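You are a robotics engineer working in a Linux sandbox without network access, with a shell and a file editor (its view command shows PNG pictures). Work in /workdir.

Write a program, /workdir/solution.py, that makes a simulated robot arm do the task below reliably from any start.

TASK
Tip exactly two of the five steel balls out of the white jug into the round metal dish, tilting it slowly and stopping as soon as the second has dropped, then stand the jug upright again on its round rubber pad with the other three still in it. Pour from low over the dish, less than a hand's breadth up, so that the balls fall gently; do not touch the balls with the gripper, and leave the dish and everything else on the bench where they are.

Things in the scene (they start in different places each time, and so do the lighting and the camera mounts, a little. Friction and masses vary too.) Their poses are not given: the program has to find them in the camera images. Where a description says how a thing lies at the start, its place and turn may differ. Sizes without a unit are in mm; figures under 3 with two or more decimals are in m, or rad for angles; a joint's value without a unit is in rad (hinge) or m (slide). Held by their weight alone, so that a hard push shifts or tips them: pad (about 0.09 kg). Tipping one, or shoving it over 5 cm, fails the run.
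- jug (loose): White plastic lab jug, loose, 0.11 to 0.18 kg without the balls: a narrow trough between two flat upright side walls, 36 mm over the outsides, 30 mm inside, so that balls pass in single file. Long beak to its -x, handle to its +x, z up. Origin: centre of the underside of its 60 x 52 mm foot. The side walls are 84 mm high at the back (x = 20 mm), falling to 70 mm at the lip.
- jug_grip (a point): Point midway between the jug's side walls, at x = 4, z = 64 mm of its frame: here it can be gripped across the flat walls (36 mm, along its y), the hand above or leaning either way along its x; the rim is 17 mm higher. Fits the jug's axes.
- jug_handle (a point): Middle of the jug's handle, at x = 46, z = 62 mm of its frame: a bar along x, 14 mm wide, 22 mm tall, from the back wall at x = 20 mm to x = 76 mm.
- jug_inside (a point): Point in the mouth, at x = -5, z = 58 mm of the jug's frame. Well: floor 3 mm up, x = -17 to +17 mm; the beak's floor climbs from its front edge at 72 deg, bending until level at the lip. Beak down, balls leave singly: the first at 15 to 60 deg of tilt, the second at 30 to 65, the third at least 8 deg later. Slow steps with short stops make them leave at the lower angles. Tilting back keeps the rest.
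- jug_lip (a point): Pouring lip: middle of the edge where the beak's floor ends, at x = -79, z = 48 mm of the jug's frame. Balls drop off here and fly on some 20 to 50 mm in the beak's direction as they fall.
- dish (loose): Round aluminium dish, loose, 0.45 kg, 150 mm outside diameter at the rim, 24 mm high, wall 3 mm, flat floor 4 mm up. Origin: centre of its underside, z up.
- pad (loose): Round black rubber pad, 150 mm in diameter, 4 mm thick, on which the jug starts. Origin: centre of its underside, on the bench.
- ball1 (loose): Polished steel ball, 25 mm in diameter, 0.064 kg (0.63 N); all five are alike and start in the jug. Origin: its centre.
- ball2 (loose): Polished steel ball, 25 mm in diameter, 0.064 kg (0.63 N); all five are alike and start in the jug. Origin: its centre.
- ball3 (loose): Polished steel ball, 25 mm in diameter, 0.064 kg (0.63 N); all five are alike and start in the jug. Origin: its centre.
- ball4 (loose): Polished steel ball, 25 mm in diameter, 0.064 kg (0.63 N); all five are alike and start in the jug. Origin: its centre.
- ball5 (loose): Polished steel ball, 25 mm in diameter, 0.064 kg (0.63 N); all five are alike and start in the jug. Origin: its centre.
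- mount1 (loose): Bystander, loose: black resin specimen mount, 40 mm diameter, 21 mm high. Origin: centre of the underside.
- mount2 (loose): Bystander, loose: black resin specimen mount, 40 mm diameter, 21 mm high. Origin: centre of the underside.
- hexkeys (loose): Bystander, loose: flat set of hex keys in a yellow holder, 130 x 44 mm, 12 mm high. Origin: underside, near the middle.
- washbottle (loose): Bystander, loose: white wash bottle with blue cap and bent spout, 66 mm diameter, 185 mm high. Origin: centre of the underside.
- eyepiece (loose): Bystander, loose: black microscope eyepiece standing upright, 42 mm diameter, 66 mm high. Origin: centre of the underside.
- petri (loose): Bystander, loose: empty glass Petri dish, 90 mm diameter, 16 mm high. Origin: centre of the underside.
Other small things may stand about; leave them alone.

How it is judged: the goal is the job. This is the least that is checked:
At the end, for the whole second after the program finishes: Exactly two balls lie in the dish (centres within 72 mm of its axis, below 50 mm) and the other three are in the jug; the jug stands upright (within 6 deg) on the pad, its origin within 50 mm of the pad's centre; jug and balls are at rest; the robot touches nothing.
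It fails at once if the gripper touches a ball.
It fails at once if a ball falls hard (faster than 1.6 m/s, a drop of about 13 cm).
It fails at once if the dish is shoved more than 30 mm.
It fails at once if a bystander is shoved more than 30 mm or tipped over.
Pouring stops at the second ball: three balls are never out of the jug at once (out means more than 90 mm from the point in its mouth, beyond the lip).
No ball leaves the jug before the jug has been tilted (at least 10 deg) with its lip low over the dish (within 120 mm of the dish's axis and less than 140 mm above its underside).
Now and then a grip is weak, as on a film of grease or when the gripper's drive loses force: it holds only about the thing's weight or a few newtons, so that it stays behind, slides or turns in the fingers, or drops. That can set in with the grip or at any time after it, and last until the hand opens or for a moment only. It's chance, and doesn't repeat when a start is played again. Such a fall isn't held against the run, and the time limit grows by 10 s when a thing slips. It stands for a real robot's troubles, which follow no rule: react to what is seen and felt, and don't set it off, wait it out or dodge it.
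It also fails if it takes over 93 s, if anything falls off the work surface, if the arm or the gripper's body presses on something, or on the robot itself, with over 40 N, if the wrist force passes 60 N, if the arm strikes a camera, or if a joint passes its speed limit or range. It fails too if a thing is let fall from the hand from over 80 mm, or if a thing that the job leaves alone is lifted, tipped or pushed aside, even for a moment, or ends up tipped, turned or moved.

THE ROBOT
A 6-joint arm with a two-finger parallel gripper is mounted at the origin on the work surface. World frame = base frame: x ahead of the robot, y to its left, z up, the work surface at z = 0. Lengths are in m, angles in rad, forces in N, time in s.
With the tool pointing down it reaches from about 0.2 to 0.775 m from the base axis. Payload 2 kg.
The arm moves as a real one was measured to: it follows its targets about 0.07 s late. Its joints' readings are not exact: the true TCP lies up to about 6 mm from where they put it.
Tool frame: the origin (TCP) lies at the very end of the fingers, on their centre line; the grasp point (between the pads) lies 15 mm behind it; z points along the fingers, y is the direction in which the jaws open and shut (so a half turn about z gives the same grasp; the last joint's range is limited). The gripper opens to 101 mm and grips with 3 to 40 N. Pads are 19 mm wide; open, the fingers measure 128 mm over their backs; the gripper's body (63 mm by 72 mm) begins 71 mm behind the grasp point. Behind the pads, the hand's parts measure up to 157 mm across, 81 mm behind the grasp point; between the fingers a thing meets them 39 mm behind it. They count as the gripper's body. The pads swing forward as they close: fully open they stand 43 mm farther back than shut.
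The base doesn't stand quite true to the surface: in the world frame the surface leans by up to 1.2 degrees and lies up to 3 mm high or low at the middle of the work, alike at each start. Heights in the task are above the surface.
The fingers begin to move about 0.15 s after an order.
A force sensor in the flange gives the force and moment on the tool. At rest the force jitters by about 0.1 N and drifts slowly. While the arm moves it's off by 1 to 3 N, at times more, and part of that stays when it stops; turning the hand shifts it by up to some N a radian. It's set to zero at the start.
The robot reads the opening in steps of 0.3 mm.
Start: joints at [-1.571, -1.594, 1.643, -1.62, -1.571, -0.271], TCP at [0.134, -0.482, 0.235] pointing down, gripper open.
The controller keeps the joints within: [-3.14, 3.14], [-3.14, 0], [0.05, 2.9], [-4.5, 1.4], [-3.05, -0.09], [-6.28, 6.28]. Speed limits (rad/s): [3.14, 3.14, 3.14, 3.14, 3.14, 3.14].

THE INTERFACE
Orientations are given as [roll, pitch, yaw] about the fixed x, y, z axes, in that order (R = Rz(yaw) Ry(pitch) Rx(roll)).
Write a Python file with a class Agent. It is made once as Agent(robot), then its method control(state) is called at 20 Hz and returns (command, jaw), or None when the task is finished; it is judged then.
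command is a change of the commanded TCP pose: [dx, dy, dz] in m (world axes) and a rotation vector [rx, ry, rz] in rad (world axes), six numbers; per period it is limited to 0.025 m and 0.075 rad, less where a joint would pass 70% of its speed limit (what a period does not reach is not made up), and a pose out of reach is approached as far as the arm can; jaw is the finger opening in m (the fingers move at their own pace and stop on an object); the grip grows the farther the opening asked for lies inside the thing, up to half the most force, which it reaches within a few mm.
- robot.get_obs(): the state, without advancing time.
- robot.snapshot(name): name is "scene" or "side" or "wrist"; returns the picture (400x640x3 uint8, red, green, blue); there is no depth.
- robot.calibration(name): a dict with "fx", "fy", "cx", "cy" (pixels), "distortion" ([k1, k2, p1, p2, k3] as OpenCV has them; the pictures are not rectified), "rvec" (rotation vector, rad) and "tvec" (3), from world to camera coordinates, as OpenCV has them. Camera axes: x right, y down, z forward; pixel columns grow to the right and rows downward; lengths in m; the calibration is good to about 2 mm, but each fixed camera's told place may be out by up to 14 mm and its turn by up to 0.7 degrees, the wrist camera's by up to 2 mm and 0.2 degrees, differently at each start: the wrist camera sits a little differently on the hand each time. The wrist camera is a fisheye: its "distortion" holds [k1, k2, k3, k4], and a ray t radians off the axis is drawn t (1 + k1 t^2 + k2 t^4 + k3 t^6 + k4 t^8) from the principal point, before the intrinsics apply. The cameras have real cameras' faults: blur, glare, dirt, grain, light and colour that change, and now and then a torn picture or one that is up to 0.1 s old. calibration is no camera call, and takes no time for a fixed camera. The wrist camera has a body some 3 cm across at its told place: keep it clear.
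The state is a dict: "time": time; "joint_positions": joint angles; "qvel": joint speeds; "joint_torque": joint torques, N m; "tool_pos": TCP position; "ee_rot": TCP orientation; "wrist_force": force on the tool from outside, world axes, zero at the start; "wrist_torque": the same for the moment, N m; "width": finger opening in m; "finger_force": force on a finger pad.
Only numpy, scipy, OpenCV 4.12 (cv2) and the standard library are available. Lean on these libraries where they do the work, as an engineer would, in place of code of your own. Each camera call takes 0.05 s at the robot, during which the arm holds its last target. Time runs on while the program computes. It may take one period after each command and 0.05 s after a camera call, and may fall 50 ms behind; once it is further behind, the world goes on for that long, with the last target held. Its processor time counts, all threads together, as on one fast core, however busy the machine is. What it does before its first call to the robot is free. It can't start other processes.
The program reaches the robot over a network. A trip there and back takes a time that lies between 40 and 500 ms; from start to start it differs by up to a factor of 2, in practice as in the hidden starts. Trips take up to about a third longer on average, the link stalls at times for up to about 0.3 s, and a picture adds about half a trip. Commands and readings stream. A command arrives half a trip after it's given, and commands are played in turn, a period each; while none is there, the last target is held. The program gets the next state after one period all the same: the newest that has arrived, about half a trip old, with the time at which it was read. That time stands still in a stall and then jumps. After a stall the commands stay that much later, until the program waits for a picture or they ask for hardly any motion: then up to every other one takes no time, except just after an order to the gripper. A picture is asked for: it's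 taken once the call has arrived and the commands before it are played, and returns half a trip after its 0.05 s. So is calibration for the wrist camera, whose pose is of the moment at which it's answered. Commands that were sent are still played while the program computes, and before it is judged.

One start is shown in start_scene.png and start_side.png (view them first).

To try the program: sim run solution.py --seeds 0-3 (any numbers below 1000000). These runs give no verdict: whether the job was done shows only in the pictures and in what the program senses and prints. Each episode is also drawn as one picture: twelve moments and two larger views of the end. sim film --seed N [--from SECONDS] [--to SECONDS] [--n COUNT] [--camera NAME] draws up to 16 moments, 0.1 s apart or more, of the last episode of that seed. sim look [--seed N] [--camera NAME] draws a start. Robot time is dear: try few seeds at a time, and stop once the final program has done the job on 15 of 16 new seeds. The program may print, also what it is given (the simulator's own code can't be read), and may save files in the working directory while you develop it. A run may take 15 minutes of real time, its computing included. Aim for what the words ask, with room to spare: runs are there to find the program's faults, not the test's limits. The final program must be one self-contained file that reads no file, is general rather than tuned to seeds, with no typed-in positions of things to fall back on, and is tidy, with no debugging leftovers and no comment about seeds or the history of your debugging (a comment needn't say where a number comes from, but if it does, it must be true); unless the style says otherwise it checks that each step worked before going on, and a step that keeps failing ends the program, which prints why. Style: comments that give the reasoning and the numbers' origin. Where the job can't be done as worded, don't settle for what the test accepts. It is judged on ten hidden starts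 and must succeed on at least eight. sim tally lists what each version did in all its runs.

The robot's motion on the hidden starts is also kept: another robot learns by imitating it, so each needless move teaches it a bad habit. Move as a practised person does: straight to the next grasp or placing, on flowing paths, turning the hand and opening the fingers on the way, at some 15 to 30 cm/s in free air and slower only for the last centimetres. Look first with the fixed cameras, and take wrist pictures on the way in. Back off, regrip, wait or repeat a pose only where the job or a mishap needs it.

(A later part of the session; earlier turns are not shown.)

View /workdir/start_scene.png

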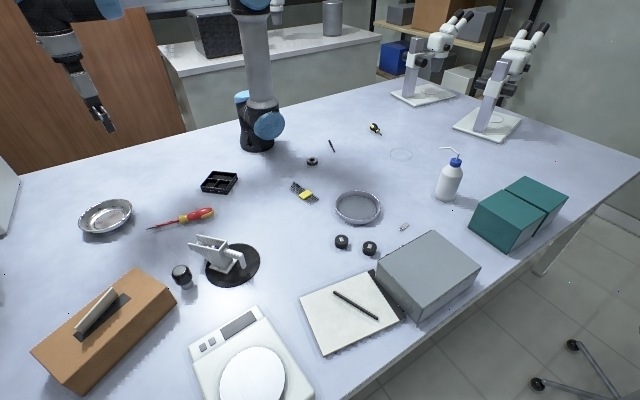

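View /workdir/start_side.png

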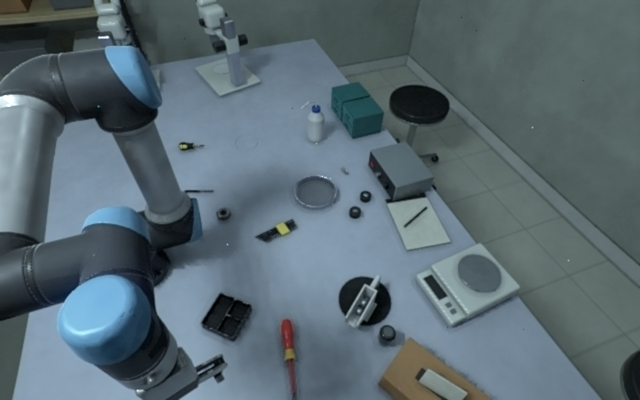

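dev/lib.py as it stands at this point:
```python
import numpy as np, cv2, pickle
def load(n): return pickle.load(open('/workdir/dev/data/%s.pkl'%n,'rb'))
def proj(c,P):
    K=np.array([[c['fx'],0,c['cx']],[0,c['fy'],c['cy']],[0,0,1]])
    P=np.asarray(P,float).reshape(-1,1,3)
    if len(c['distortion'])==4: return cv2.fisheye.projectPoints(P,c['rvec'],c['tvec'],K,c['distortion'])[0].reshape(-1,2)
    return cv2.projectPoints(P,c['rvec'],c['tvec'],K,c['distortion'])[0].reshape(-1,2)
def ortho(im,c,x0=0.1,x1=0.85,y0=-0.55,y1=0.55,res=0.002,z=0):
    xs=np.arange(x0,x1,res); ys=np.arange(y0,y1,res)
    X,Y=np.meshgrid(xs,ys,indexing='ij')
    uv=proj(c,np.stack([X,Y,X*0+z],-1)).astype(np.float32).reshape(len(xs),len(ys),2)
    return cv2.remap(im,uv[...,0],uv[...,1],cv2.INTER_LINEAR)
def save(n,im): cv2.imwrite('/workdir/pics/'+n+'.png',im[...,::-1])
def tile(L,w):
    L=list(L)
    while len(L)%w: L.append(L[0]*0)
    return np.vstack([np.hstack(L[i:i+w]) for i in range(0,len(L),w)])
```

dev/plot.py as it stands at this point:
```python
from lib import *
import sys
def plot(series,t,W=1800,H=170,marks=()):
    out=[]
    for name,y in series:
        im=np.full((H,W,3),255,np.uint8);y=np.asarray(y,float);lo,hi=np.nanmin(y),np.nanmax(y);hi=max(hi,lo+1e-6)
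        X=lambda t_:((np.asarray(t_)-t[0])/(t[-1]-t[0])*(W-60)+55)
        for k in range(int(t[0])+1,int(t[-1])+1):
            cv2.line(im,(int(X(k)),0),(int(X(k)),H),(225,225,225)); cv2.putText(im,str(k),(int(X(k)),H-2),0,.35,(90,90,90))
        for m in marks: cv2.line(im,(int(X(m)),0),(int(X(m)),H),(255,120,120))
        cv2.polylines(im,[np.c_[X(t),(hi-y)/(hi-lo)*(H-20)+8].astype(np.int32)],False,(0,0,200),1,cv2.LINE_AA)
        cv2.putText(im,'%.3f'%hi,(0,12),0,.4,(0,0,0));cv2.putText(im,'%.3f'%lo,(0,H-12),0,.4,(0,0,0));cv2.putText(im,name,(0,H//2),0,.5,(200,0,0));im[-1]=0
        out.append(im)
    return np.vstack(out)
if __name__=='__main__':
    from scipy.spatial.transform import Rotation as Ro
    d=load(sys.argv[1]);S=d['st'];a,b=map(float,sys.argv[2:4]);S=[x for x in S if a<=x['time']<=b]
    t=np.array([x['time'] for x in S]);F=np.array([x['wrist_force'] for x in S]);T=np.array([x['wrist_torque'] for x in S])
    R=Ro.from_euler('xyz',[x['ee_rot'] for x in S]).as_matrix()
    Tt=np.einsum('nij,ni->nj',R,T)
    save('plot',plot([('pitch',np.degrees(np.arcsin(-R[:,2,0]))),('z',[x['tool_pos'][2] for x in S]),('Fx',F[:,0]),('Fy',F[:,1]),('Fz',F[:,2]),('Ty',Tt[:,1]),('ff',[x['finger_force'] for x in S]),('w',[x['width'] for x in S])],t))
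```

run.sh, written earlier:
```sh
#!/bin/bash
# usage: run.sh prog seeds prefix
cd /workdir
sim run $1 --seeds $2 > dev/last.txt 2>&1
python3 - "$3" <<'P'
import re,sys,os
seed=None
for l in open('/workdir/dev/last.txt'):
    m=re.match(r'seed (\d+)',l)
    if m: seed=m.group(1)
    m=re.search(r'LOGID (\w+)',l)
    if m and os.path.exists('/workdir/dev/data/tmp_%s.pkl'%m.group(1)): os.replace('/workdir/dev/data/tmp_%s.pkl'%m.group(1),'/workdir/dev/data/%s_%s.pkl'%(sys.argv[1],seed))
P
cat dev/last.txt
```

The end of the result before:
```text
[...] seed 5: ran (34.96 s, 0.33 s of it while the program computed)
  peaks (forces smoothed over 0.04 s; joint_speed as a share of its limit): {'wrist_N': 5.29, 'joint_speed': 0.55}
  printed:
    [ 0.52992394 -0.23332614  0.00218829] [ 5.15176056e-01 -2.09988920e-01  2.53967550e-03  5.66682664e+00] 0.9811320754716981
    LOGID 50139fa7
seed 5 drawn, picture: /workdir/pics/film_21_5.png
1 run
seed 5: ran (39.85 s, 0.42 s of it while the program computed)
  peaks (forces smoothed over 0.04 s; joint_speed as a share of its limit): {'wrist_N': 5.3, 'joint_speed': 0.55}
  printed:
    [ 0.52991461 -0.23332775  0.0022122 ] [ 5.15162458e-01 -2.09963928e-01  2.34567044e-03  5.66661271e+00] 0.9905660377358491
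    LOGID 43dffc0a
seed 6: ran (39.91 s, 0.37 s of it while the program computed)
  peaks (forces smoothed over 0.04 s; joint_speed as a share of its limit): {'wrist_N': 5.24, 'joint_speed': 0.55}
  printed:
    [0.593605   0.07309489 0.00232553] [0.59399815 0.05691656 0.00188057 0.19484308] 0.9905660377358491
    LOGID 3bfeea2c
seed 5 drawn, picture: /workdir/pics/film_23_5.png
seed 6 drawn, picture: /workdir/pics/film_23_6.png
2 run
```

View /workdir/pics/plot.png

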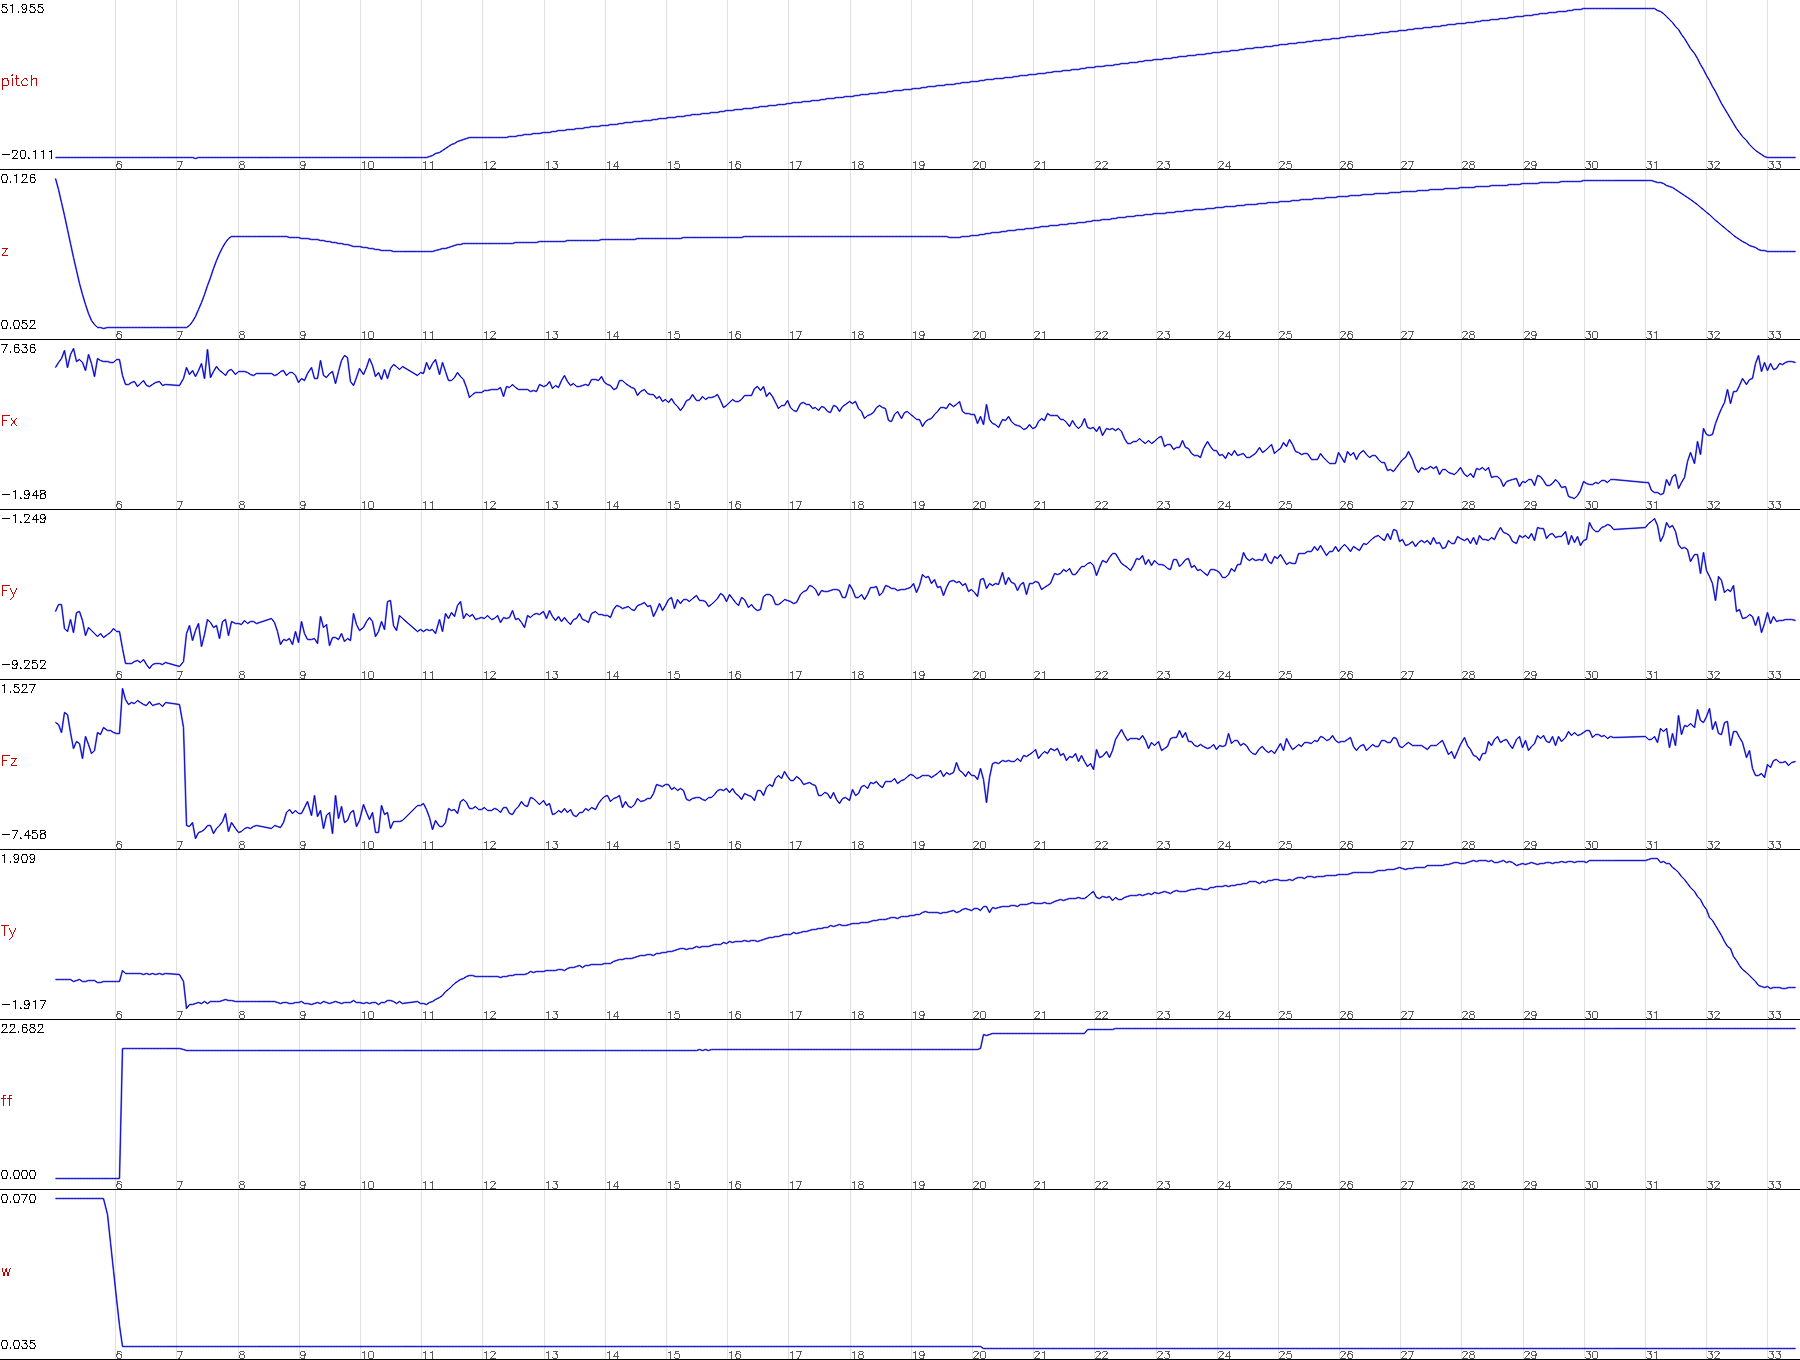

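```bash
cd /workdir/dev; cat > strip.py <<'E'
from lib import *
import sys
d=load(sys.argv[1]);L=[]
for n,tag,im,c,o,i in d['pics']:
    if n!='wrist': continue
    a=im[:330,285:465].copy(); cv2.putText(a,str(tag),(2,14),0,.5,(255,0,0),1); cv2.putText(a,'%.1f'%o['time'],(2,30),0,.45,(255,0,0),1);L.append(a)
save(sys.argv[2],tile(L,11))
E
python3 strip.py pourB_5 z; python3 strip.py pourB_6 z2
```

View /workdir/pics/z.png

View /workdir/pics/z2.png

View /workdir/pics/film_23_6.png

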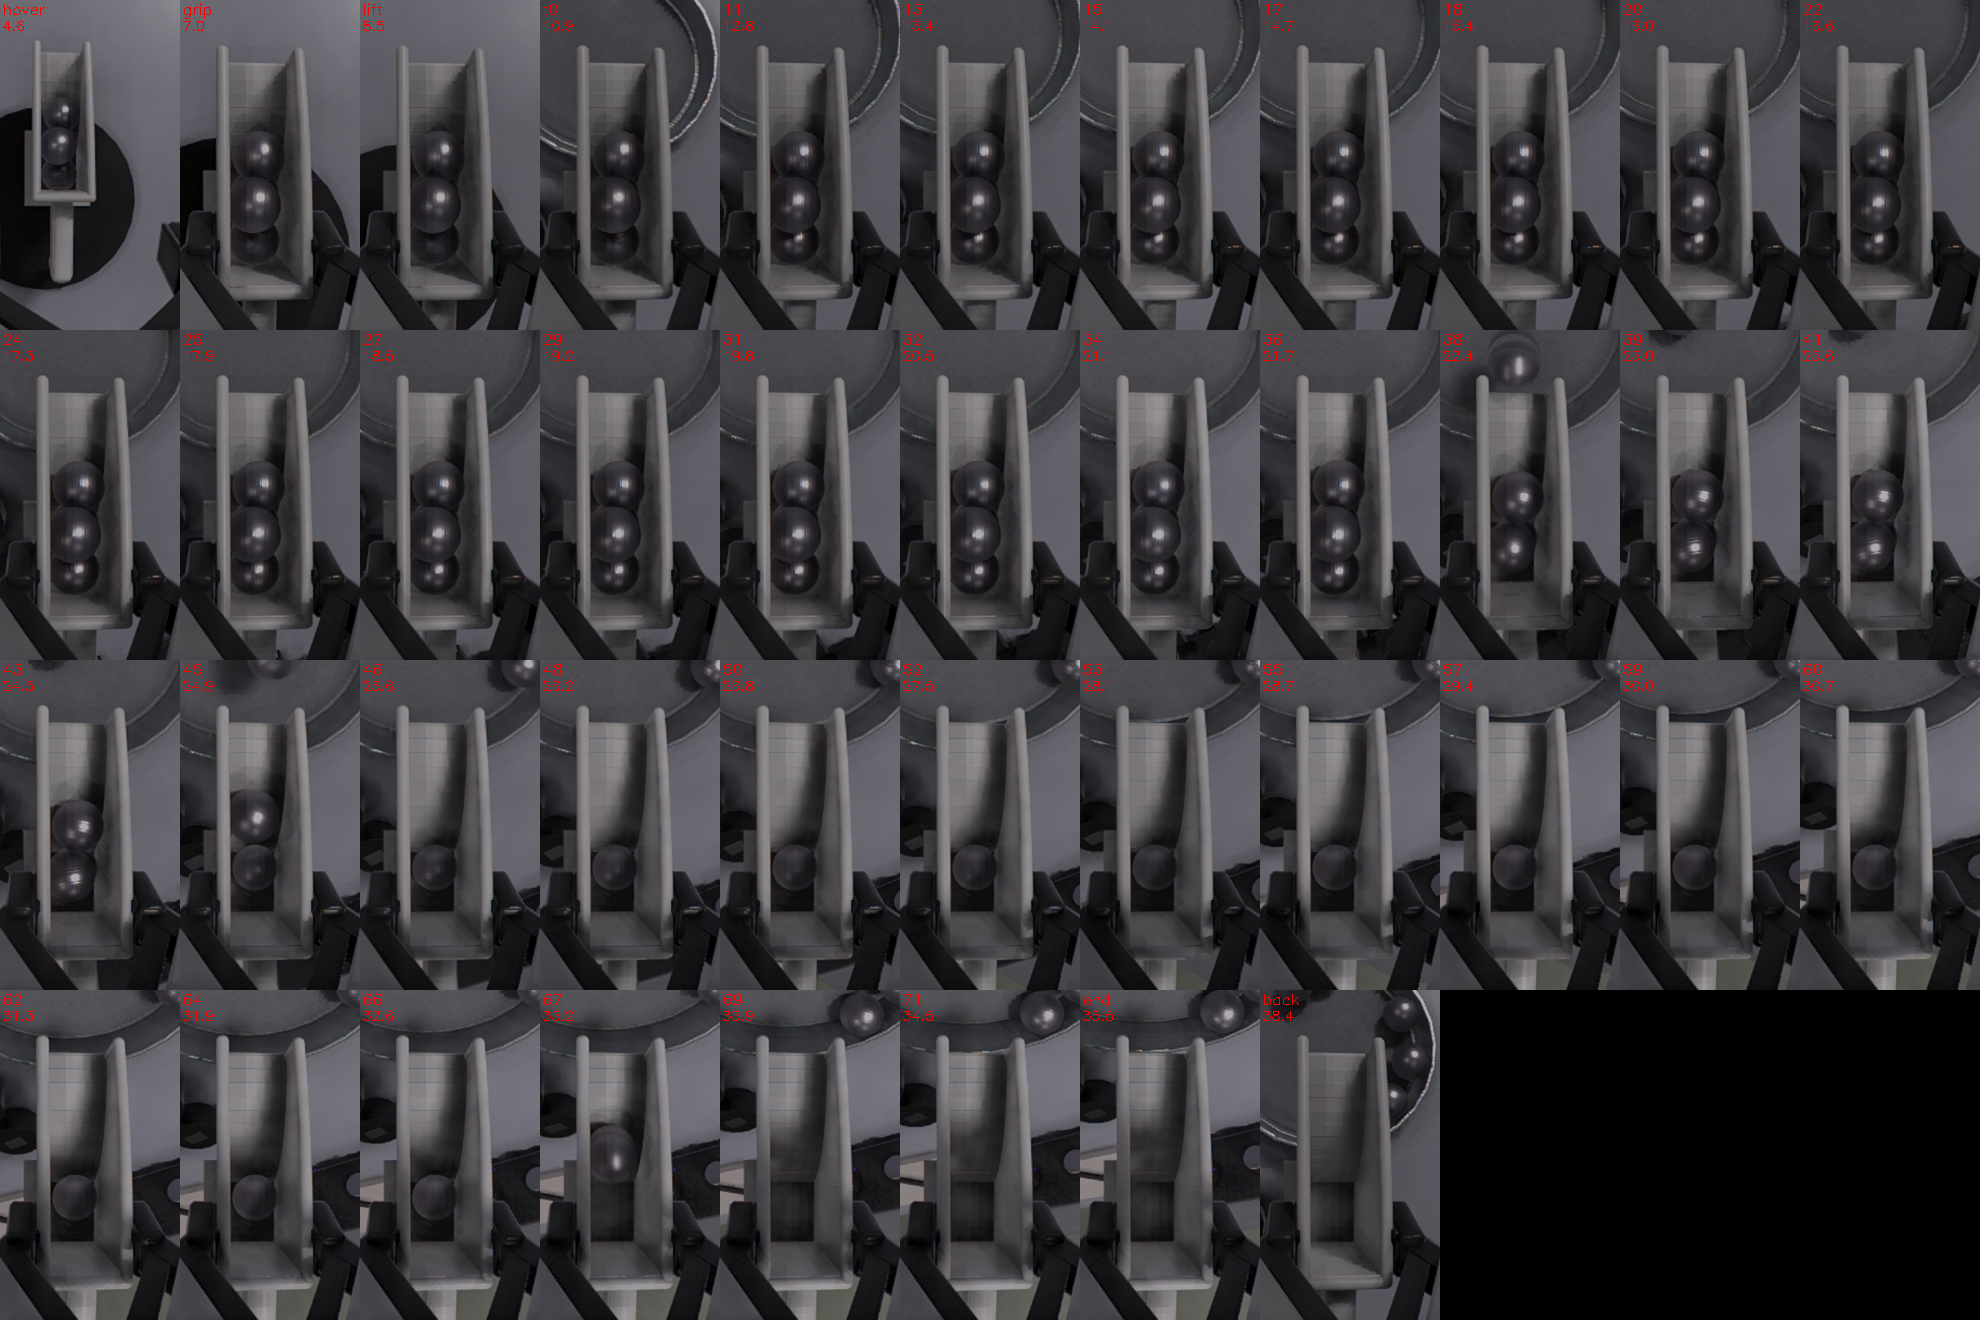

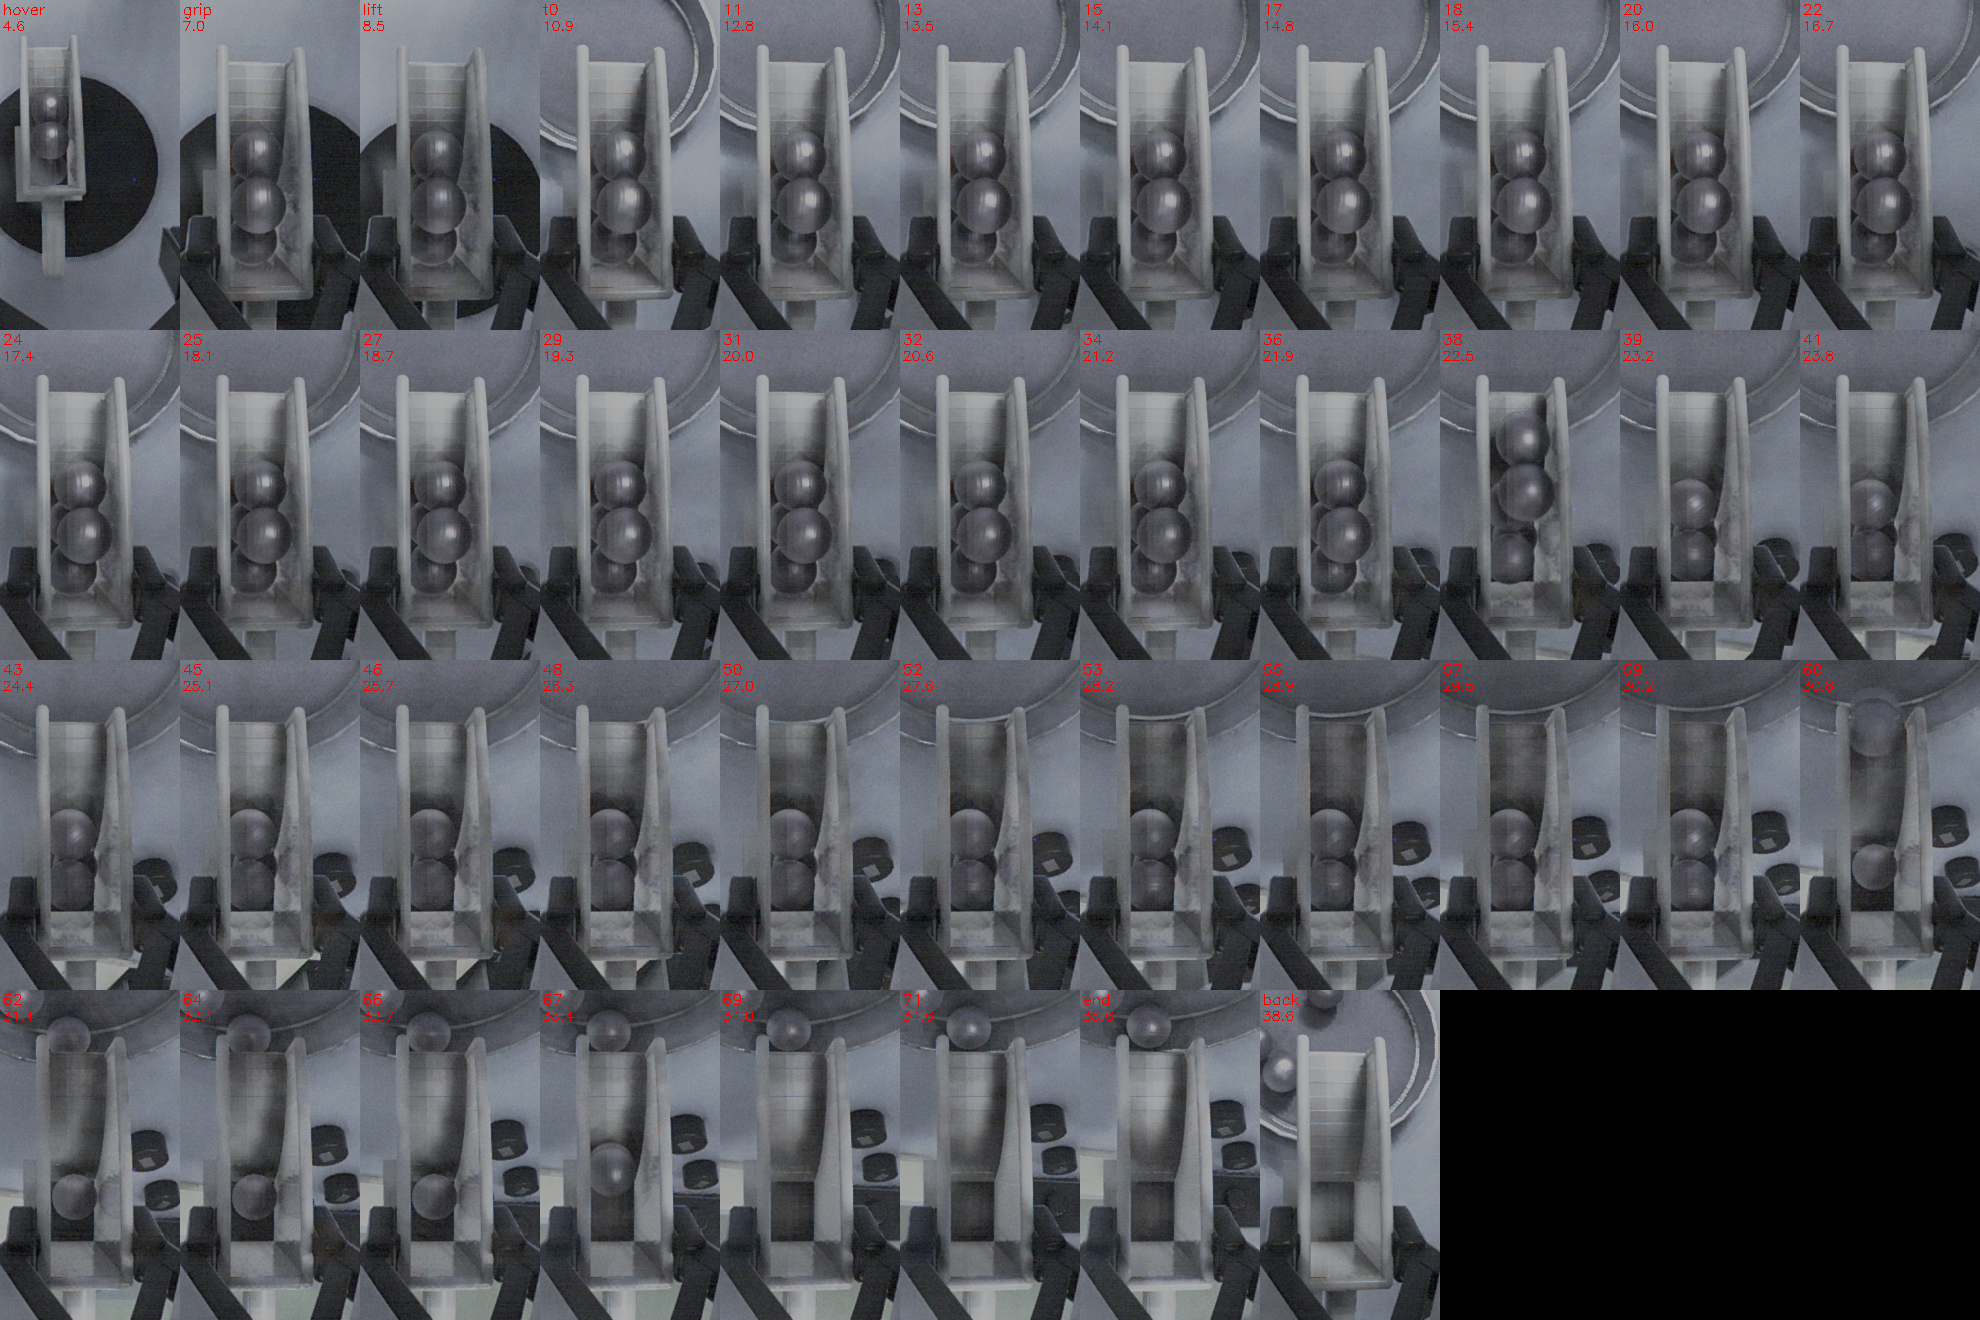

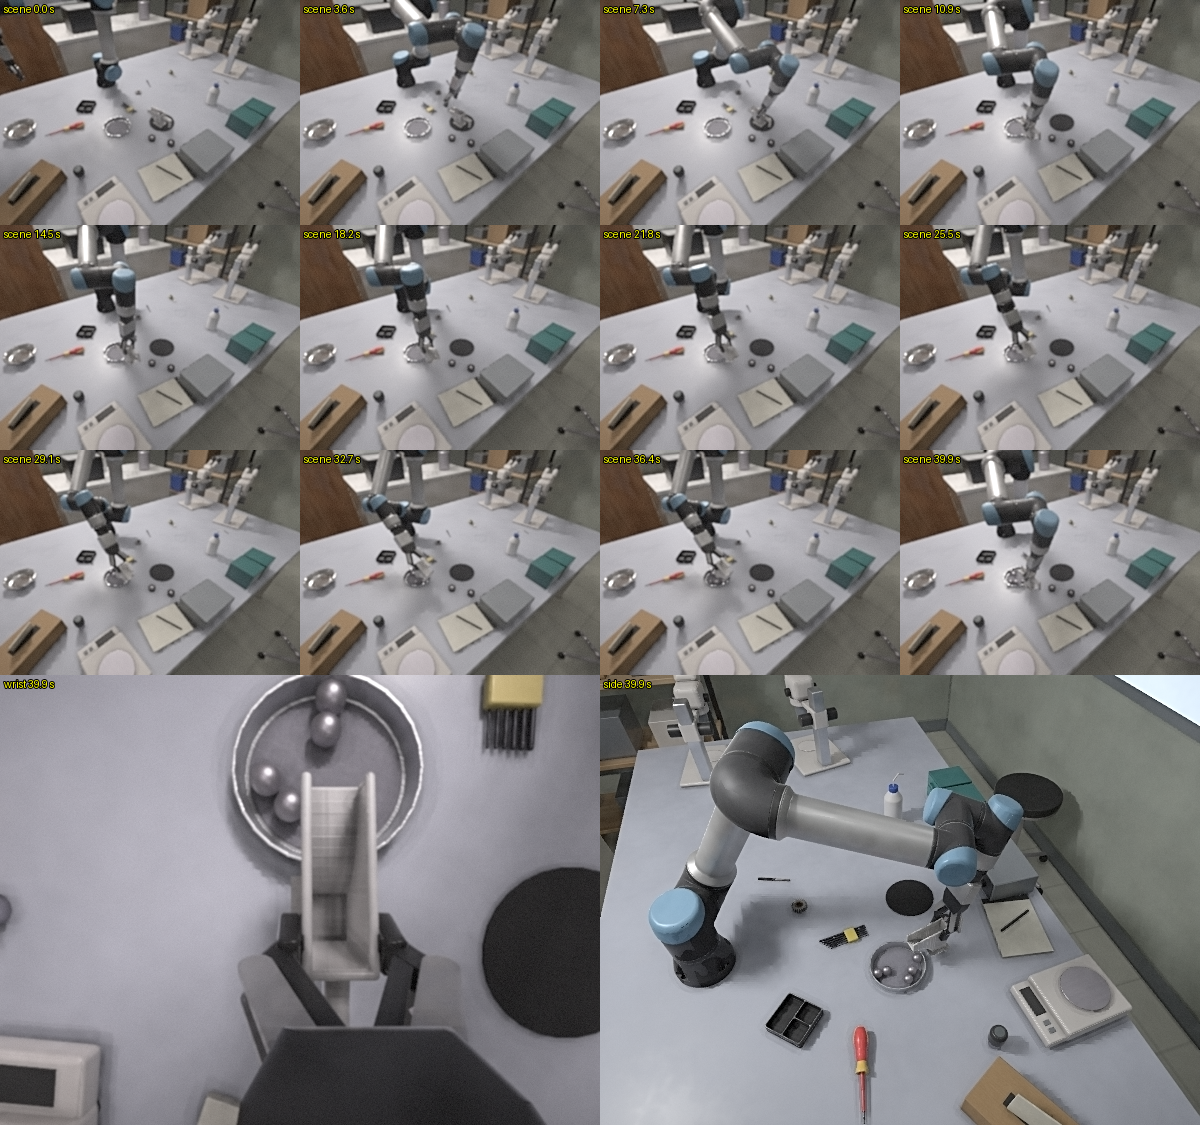

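```bash
cd /workdir/dev; sim film --seed 5 --from 21.7 --to 25.6 --n 16 --camera side;  sim film --seed 5 --from 21.8 --to 22.9 --n 12 --camera wrist; sim film --seed 5 --from 24.2 --to 25.3 --n 12 --camera wrist; python3 plot.py pourB_5 18 36
```

```text
picture: /workdir/dev/pics/part_0_5.png
picture: /workdir/dev/pics/part_1_5.png
picture: /workdir/dev/pics/part_2_5.png
```

View /workdir/dev/pics/part_1_5.png

View /workdir/dev/pics/part_2_5.png

View /workdir/pics/plot.png

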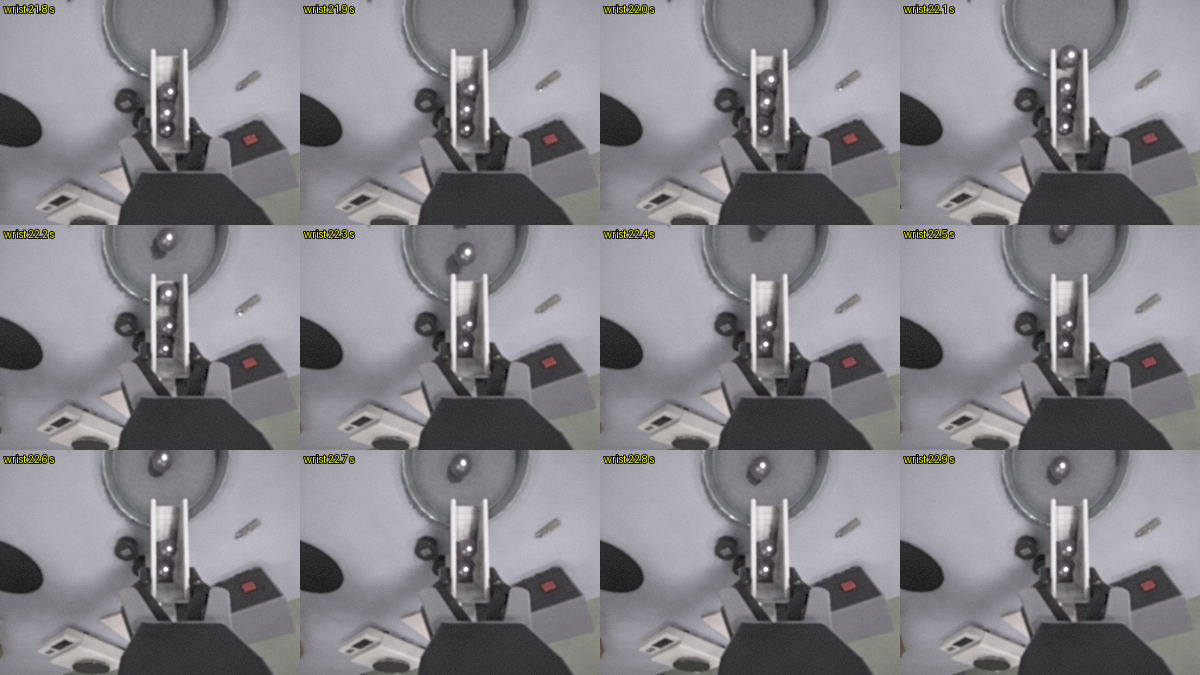

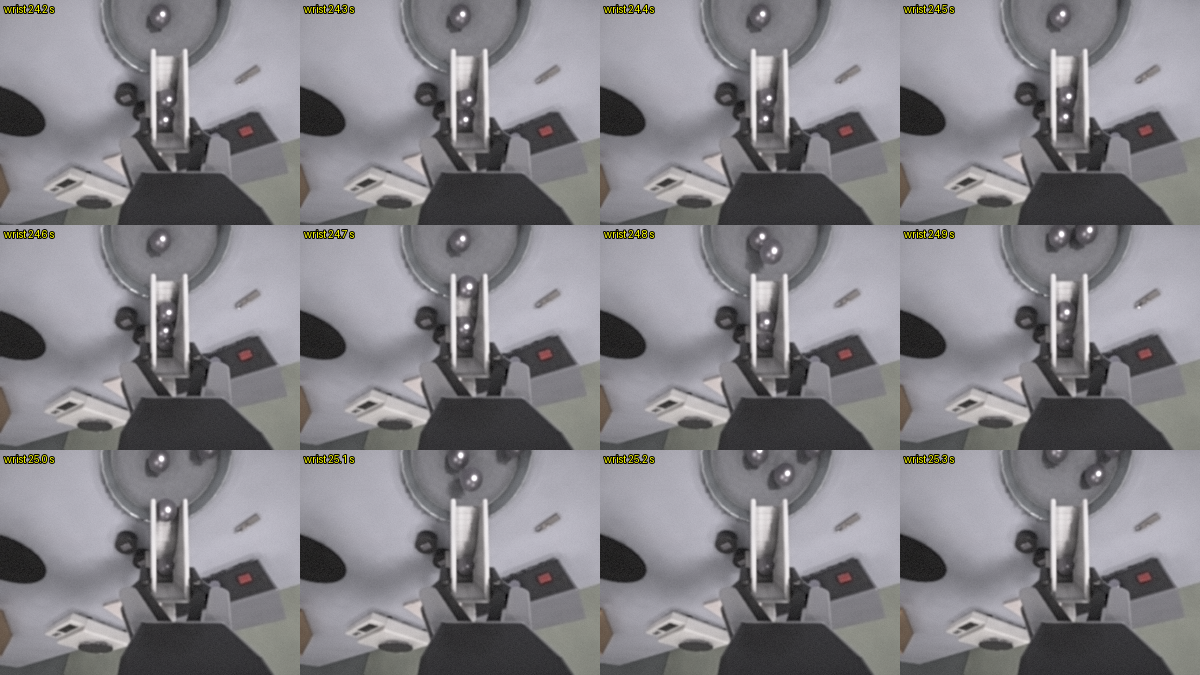

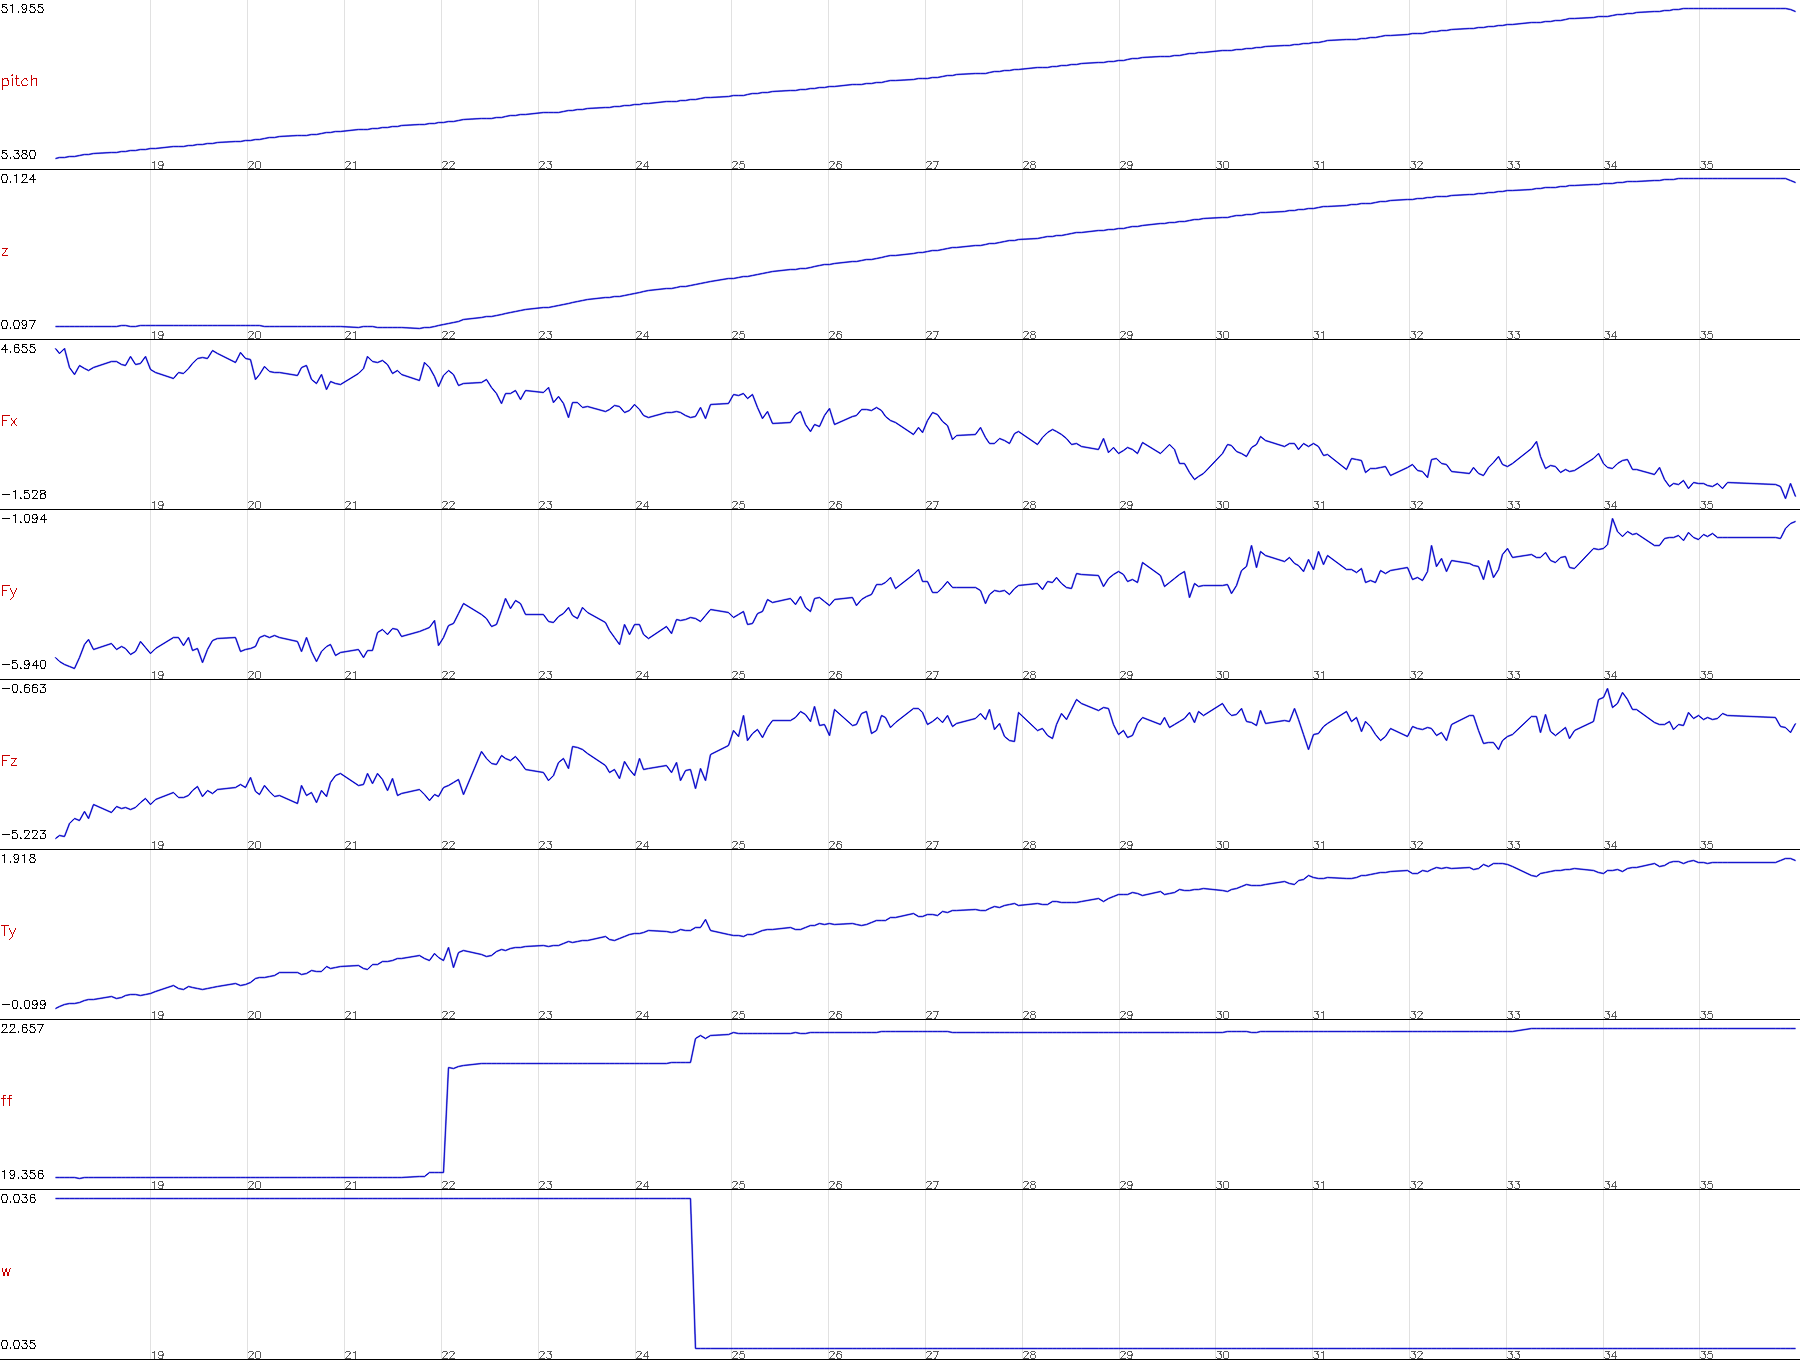

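```bash
cd /workdir/dev; rm -rf pics; ./run.sh dev/probe0.py 16-39 start | grep -c LOGID; python3 -c "
from lib import *
save('o_scene',tile([ortho(*load('start_%d'%s)['scene'],x1=.9,y0=-.6,y1=.6,res=0.0037) for s in range(16,40)],6))
"
```

View /workdir/pics/o_scene.png

```text
24
```

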